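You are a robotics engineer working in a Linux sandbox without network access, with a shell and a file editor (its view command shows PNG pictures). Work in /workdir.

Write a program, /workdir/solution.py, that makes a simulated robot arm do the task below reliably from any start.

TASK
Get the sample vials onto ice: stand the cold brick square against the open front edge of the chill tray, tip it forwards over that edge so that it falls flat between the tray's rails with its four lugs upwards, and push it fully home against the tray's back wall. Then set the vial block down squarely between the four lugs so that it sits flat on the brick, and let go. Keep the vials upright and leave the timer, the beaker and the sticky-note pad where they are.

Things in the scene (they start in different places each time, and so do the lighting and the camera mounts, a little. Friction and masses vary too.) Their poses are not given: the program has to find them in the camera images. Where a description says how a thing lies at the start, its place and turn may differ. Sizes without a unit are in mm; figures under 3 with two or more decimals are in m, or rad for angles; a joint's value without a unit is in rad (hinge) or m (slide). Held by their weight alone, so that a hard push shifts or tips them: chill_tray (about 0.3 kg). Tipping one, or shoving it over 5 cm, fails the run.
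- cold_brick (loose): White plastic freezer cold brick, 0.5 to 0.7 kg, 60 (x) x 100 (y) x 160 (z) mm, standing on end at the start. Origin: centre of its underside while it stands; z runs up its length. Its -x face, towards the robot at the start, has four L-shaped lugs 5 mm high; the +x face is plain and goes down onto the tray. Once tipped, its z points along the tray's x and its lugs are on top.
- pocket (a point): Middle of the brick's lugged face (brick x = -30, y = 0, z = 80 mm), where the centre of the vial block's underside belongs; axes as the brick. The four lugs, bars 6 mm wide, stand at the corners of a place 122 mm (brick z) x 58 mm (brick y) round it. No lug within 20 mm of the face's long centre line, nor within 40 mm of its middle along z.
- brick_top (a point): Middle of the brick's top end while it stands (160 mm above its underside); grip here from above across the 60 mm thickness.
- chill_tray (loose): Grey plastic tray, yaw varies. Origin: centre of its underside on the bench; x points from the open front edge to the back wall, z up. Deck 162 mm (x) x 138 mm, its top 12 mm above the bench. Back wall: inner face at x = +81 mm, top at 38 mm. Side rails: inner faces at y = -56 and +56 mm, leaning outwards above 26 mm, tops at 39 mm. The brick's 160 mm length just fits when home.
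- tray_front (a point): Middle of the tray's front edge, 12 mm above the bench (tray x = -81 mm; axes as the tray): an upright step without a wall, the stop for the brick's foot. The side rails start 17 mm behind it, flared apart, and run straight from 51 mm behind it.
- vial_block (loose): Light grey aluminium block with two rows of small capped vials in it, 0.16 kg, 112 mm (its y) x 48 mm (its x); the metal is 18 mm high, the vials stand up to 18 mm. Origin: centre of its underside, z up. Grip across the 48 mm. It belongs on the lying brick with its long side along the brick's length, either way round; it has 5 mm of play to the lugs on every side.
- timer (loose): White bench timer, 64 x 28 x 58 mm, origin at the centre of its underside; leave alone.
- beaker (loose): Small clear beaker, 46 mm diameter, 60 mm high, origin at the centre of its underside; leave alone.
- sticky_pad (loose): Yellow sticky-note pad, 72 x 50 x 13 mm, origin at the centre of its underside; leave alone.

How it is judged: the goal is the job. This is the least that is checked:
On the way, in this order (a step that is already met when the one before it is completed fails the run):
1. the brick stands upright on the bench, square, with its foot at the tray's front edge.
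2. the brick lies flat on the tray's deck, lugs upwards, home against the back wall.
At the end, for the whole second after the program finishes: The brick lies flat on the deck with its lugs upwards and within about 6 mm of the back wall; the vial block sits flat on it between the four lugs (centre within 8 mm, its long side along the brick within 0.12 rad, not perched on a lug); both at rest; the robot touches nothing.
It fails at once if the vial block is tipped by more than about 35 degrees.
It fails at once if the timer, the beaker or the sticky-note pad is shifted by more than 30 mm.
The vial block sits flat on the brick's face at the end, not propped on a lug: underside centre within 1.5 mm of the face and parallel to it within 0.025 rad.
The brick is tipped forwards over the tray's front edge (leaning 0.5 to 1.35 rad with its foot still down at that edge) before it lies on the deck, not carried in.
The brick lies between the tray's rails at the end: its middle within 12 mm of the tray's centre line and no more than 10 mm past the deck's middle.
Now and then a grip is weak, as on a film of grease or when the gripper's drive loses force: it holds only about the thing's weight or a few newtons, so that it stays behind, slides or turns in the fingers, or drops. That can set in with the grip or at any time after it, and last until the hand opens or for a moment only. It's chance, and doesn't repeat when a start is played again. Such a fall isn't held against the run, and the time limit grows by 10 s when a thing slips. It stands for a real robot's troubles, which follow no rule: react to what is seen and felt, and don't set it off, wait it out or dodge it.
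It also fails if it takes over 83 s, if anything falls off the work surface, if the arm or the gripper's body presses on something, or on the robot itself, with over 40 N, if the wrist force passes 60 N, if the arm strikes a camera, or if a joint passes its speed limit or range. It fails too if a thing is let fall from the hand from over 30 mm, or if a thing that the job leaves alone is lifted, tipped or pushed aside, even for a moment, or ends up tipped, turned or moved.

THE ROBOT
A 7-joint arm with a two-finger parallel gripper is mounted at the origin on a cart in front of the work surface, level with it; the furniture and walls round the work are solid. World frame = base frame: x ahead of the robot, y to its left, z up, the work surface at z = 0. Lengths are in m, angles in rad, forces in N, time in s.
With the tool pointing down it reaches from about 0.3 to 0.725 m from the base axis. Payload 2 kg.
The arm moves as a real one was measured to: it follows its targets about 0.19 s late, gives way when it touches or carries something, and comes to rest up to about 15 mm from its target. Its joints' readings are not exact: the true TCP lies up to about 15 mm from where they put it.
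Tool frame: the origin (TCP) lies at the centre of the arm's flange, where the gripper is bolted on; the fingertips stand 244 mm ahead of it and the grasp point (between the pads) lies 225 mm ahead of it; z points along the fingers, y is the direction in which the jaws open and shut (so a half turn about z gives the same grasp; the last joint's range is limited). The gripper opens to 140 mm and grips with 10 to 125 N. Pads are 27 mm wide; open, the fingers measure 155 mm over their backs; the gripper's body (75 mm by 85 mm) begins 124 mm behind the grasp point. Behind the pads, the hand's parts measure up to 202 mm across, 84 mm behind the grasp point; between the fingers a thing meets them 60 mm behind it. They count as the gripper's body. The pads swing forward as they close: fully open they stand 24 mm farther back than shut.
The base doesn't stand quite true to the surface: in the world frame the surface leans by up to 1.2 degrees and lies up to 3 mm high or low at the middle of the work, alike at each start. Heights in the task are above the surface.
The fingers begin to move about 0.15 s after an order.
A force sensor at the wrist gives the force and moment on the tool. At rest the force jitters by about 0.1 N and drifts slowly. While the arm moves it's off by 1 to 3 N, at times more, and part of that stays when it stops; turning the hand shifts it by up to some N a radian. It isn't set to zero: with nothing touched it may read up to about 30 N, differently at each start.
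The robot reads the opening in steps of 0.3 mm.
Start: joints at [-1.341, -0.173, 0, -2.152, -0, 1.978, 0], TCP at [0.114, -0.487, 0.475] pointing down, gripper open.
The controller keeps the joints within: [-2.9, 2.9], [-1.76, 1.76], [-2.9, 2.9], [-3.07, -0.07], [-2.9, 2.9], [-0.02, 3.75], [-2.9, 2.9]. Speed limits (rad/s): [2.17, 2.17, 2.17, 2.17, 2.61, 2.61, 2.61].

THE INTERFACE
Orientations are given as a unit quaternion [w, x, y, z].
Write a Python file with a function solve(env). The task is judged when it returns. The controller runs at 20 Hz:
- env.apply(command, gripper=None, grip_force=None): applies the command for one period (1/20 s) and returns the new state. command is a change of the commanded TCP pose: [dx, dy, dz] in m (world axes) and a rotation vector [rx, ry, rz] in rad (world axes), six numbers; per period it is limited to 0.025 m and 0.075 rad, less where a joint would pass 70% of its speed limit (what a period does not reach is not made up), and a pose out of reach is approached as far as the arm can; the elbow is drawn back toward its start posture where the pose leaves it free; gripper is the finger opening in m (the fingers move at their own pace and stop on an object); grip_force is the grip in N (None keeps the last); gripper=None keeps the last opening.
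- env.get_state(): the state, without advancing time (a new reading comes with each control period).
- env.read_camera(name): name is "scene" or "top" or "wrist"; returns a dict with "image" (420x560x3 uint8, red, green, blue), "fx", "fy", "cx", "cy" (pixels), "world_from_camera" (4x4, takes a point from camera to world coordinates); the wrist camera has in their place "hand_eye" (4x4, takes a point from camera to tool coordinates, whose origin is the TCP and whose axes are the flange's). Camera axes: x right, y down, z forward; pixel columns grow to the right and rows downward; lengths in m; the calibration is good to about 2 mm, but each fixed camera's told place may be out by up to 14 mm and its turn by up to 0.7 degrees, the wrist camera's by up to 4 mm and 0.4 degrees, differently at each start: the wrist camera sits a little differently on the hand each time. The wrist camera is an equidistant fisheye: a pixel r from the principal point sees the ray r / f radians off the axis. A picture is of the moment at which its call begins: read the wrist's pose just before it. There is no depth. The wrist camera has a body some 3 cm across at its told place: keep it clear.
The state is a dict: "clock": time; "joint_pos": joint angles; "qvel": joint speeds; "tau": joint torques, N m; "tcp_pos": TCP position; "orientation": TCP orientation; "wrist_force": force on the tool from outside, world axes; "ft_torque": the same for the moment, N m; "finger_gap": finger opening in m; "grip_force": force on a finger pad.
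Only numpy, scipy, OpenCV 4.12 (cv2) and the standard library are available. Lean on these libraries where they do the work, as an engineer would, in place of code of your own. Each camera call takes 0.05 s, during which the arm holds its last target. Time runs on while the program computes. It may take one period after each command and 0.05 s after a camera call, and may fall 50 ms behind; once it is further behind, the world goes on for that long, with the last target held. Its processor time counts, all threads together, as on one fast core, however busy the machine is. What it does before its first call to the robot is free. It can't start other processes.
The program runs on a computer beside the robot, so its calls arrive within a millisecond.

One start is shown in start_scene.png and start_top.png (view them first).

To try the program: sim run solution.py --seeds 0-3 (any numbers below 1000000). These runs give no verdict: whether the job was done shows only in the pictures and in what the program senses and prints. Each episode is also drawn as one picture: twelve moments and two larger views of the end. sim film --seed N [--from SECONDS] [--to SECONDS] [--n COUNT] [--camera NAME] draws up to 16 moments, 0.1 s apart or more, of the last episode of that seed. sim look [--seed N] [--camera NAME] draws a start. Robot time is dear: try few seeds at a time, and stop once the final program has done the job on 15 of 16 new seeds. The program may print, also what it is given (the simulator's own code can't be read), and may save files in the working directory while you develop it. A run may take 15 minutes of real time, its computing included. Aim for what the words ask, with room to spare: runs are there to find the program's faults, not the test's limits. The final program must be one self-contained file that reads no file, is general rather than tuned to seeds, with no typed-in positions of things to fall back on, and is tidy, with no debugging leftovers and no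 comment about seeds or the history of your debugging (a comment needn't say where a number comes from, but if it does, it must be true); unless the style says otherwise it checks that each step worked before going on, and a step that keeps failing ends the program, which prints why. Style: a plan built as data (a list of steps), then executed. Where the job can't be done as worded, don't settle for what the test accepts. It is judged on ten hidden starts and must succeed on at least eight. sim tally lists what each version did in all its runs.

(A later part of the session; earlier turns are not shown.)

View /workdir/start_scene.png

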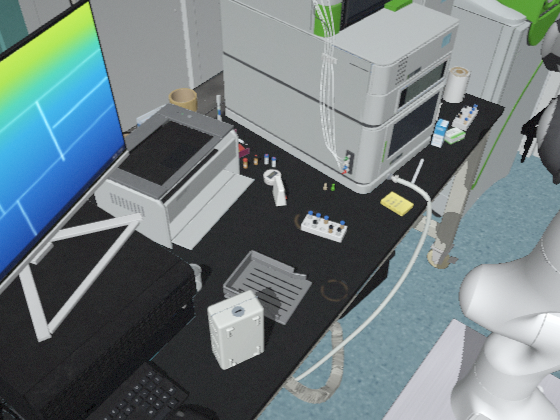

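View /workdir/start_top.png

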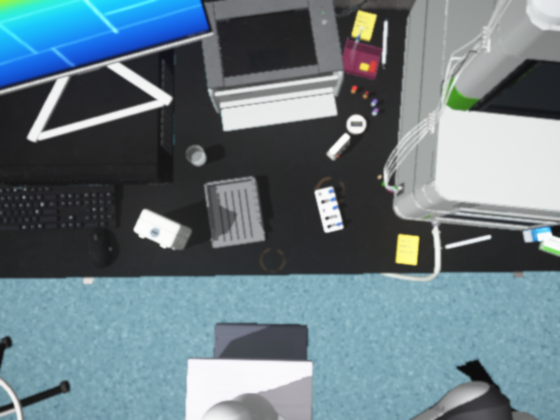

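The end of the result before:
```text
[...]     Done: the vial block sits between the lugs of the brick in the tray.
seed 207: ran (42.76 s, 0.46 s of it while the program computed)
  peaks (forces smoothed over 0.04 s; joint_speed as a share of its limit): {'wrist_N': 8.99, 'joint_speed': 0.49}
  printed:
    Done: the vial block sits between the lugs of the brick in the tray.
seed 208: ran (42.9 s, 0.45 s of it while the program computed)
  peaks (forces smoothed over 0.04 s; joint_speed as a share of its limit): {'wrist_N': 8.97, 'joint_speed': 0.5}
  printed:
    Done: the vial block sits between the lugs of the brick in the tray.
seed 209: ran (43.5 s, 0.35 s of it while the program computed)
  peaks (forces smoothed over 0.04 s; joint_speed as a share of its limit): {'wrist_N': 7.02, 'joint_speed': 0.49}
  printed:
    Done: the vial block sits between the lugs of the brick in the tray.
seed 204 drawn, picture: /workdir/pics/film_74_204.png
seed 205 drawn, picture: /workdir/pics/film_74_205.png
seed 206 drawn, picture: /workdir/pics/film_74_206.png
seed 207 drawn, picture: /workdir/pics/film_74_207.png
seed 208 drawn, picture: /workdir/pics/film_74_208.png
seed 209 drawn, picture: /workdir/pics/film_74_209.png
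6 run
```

```bash
cd /workdir && cat > ends.py <<'E'
import cv2,sys,numpy as np
out=[]
for f in sys.argv[1:]:
    im=cv2.imread(f)[675:,:600][130:330,195:395];im=cv2.resize(im,None,fx=2.5,fy=2.5,interpolation=cv2.INTER_CUBIC)
    cv2.putText(im,f.split('_')[-1][:-4],(5,25),0,.8,(0,255,0),2);out.append(im)
while len(out)%3: out.append(out[0]*0)
cv2.imwrite('pics/e.png',np.vstack([np.hstack(out[i:i+3]) for i in range(0,len(out),3)]))
E
python3 ends.py pics/film_67_20[1-3].png pics/film_74_*.png
```

View /workdir/pics/e.png

View /workdir/pics/film_74_205.png

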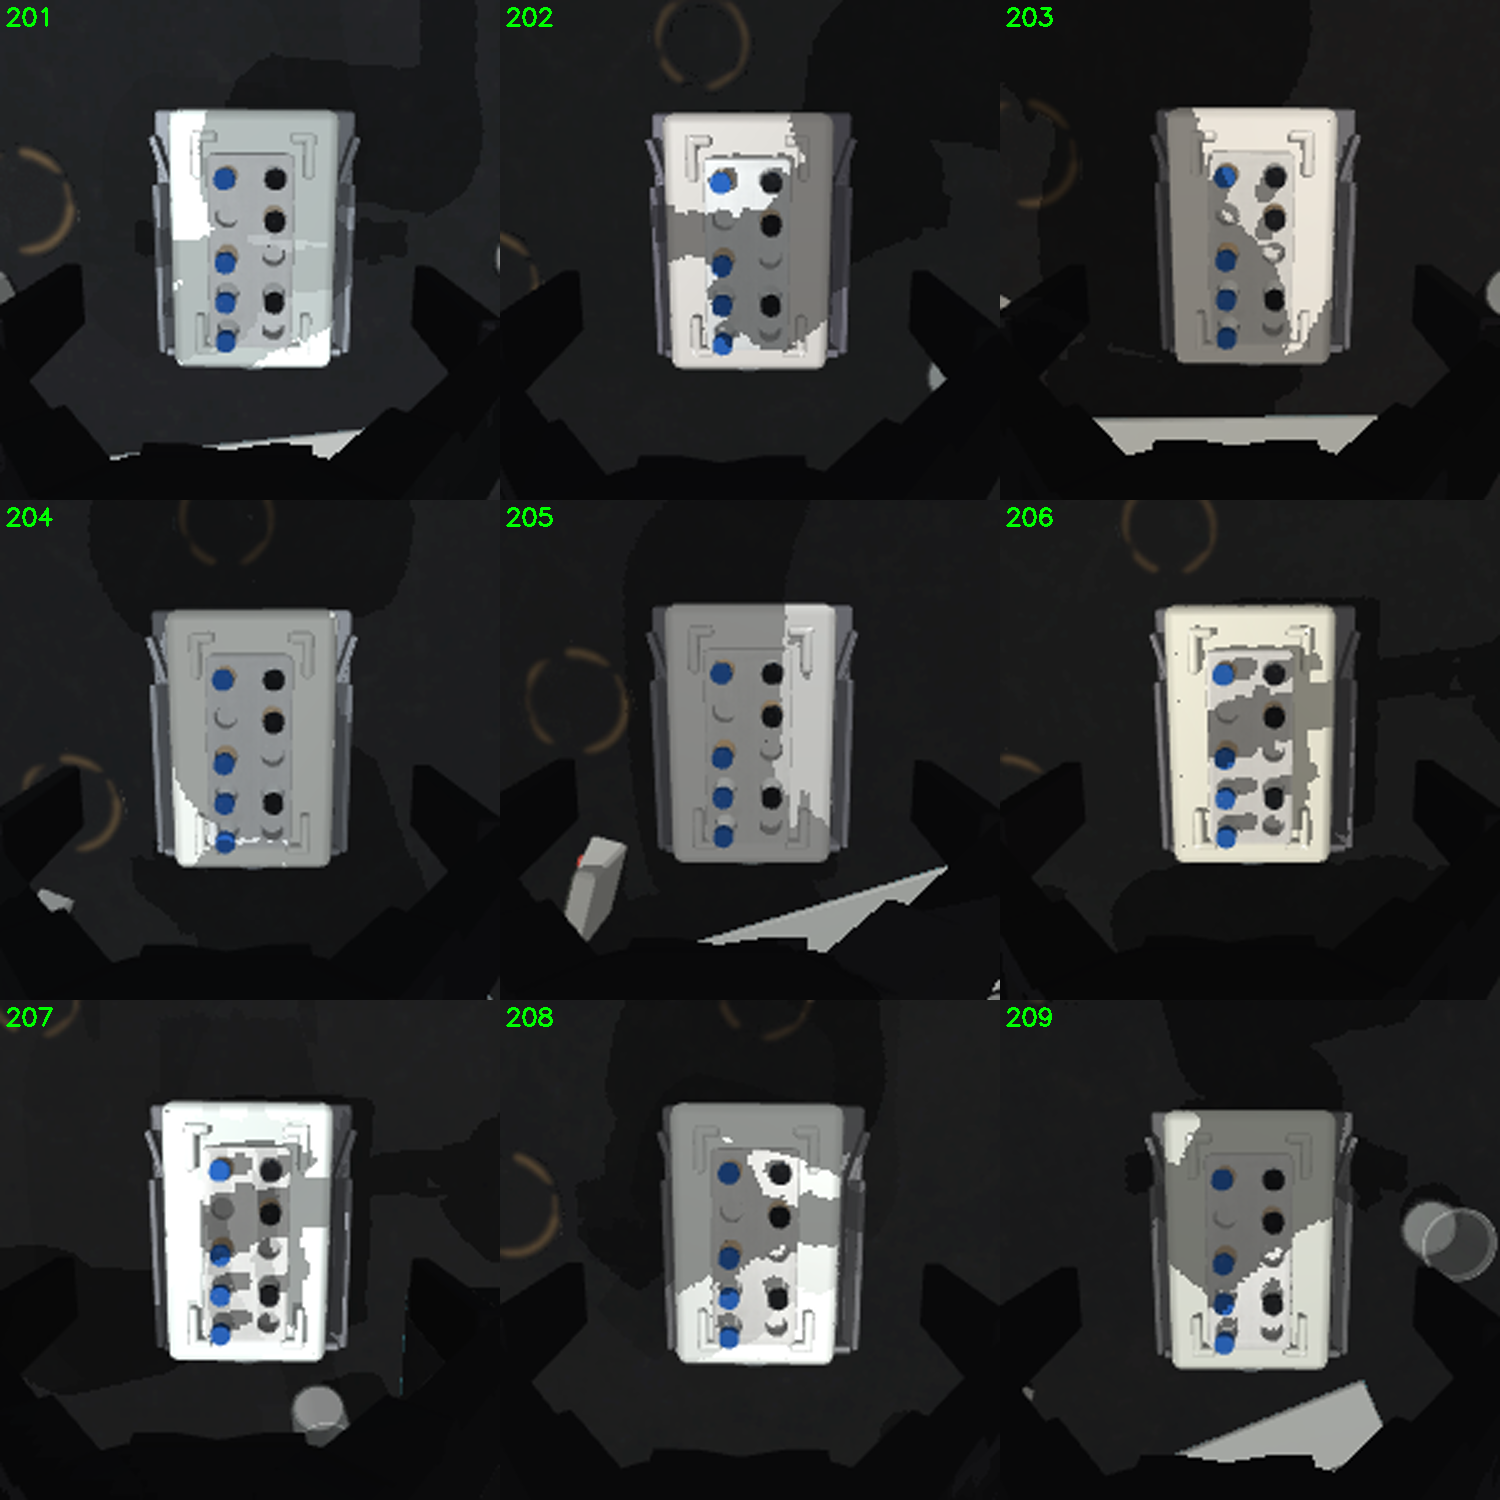

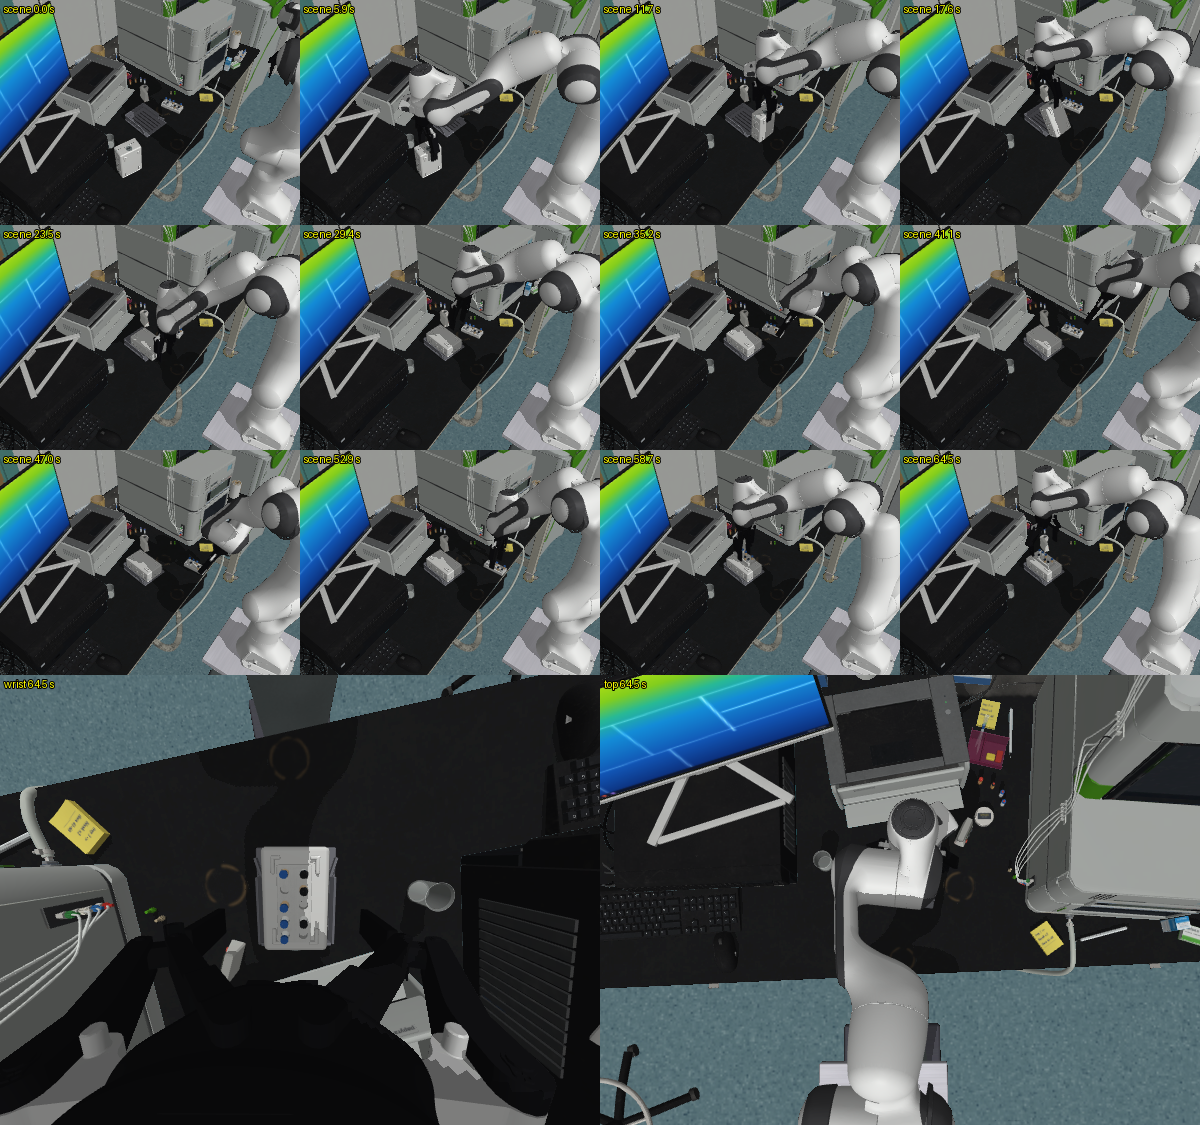

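```bash
cd /workdir && sim run solution.py --seeds 210-214
```

```text
seed 210: ran (41.2 s, 0.4 s of it while the program computed)
  peaks (forces smoothed over 0.04 s; joint_speed as a share of its limit): {'wrist_N': 9.04, 'joint_speed': 0.5}
  printed:
    Done: the vial block sits between the lugs of the brick in the tray.
seed 211: ran (45.15 s, 0.5 s of it while the program computed)
  peaks (forces smoothed over 0.04 s; joint_speed as a share of its limit): {'wrist_N': 7.07, 'joint_speed': 0.49}
  printed:
    Done: the vial block sits between the lugs of the brick in the tray.
seed 212: ran (50.3 s, 0.45 s of it while the program computed)
  peaks (forces smoothed over 0.04 s; joint_speed as a share of its limit): {'wrist_N': 8.42, 'joint_speed': 0.5}
  printed:
    7.5 s: 'lift the brick' failed: the brick has slipped in the fingers
    Done: the vial block sits between the lugs of the brick in the tray.
seed 213: ran (44.51 s, 0.46 s of it while the program computed)
  peaks (forces smoothed over 0.04 s; joint_speed as a share of its limit): {'wrist_N': 7.98, 'joint_speed': 0.49}
  printed:
    Done: the vial block sits between the lugs of the brick in the tray.
seed 214: ran (42.08 s, 0.53 s of it while the program computed)
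  peaks (forces smoothed over 0.04 s; joint_speed as a share of its limit): {'wrist_N': 6.92, 'joint_speed': 0.5}
  printed:
    Done: the vial block sits between the lugs of the brick in the tray.
seed 210 drawn, picture: /workdir/pics/film_79_210.png
seed 211 drawn, picture: /workdir/pics/film_79_211.png
seed 212 drawn, picture: /workdir/pics/film_79_212.png
seed 213 drawn, picture: /workdir/pics/film_79_213.png
seed 214 drawn, picture: /workdir/pics/film_79_214.png
5 run
```

```bash
cd /workdir && sim film --seed 212 --from 5.5 --to 8.5 --n 12 --camera wrist
```

```bash
cd /workdir && sim run solution.py --seeds 215-219
```

```text
picture: /workdir/pics/part_5_212.png
```

```text
seed 215: ran (43.99 s, 0.54 s of it while the program computed)
  peaks (forces smoothed over 0.04 s; joint_speed as a share of its limit): {'wrist_N': 6.66, 'joint_speed': 0.48}
  printed:
    Done: the vial block sits between the lugs of the brick in the tray.
seed 216: ran (42.36 s, 0.46 s of it while the program computed)
  peaks (forces smoothed over 0.04 s; joint_speed as a share of its limit): {'wrist_N': 8.05, 'joint_speed': 0.49}
  printed:
    Done: the vial block sits between the lugs of the brick in the tray.
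seed 217: ran (55.18 s, 0.72 s of it while the program computed)
  peaks (forces smoothed over 0.04 s; joint_speed as a share of its limit): {'wrist_N': 7.72, 'joint_speed': 0.49}
  printed:
    Done: the vial block sits between the lugs of the brick in the tray.
seed 218: ran (42.64 s, 0.59 s of it while the program computed)
  peaks (forces smoothed over 0.04 s; joint_speed as a share of its limit): {'wrist_N': 8.87, 'joint_speed': 0.49}
  printed:
    Done: the vial block sits between the lugs of the brick in the tray.
seed 219: ran (42.92 s, 0.52 s of it while the program computed)
  peaks (forces smoothed over 0.04 s; joint_speed as a share of its limit): {'wrist_N': 7.99, 'joint_speed': 0.49}
  printed:
    Done: the vial block sits between the lugs of the brick in the tray.
seed 215 drawn, picture: /workdir/pics/film_84_215.png
seed 216 drawn, picture: /workdir/pics/film_84_216.png
seed 217 drawn, picture: /workdir/pics/film_84_217.png
seed 218 drawn, picture: /workdir/pics/film_84_218.png
seed 219 drawn, picture: /workdir/pics/film_84_219.png
5 run
```

```bash
cd /workdir && python3 ends.py pics/film_79_*.png pics/film_84_*.png; sim tally | tail -4; awk 'length>120' solution.py; grep -n "seed\|open(\|pickle" solution.py
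```

View /workdir/pics/e.png

View /workdir/pics/part_5_212.png

```text
version 12, dev.py: 4 runs, on seeds 114,119,123,129; peak wrist force 8 N, highest fall 1 mm, largest shift of a thing to be left alone 0 mm
version 13, solution.py: 4 runs, on seeds 200-203; peak wrist force 8 N, highest fall 2 mm, largest shift of a thing to be left alone 0 mm
version 14, dev.py: 1 runs, on seeds 200; peak wrist force 8 N, highest fall 2 mm, largest shift of a thing to be left alone 0 mm
version 15, solution.py as it stands: 16 runs, on seeds 204-219; peak wrist force 9 N, highest fall 2 mm, largest shift of a thing to be left alone 0 mm
```

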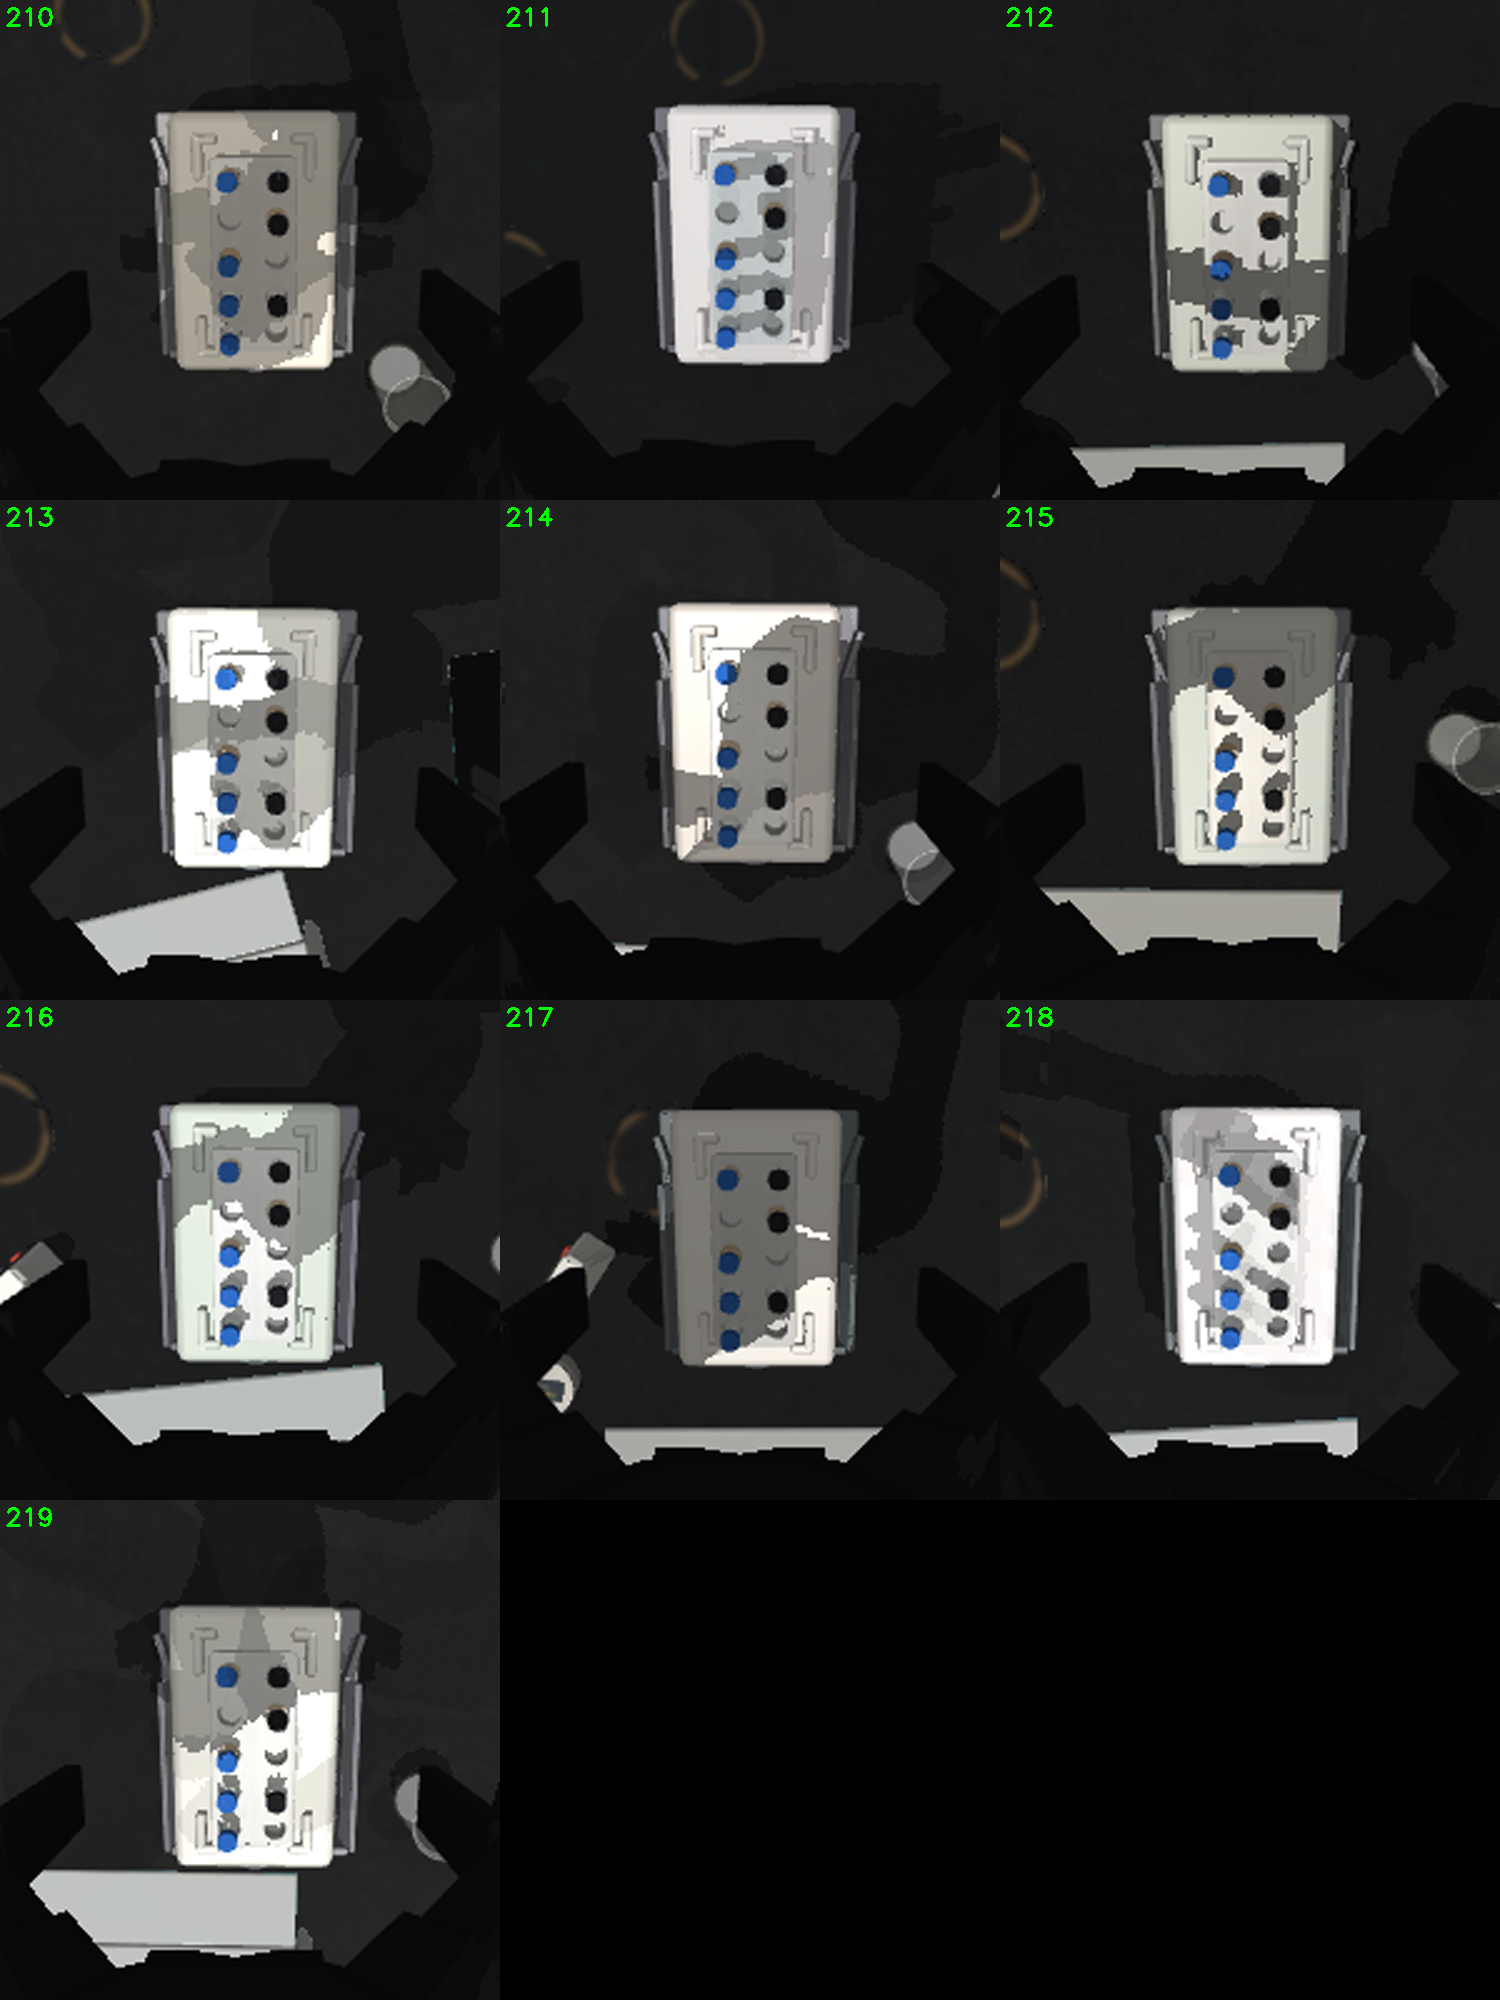

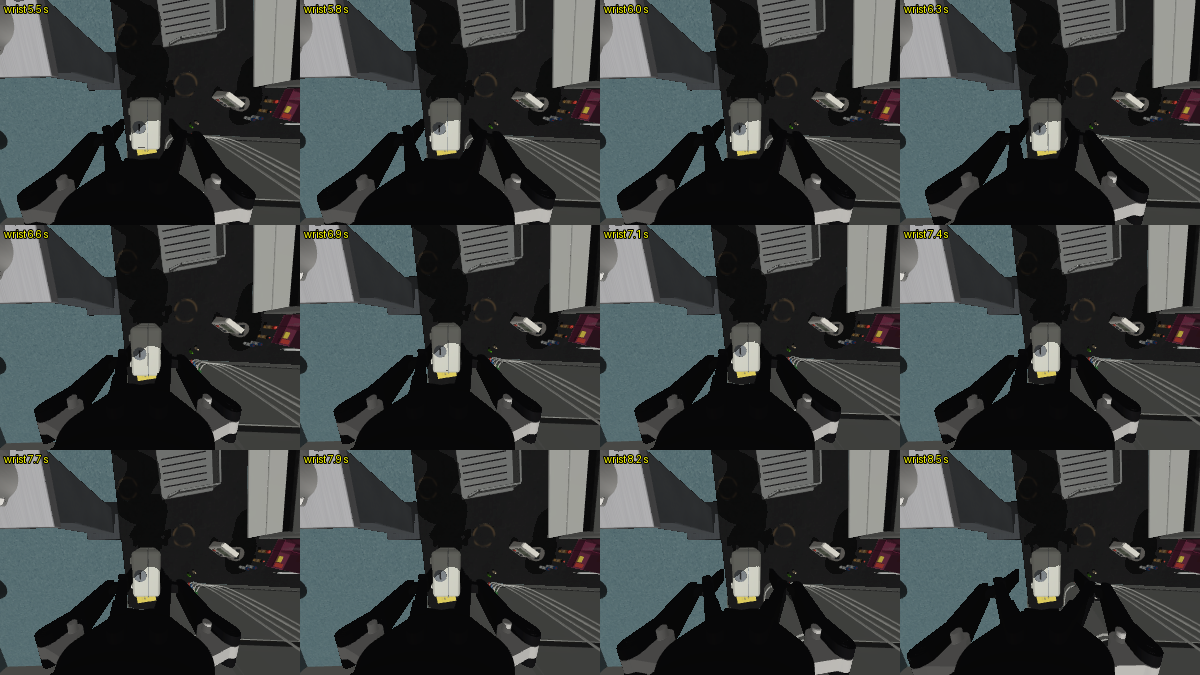

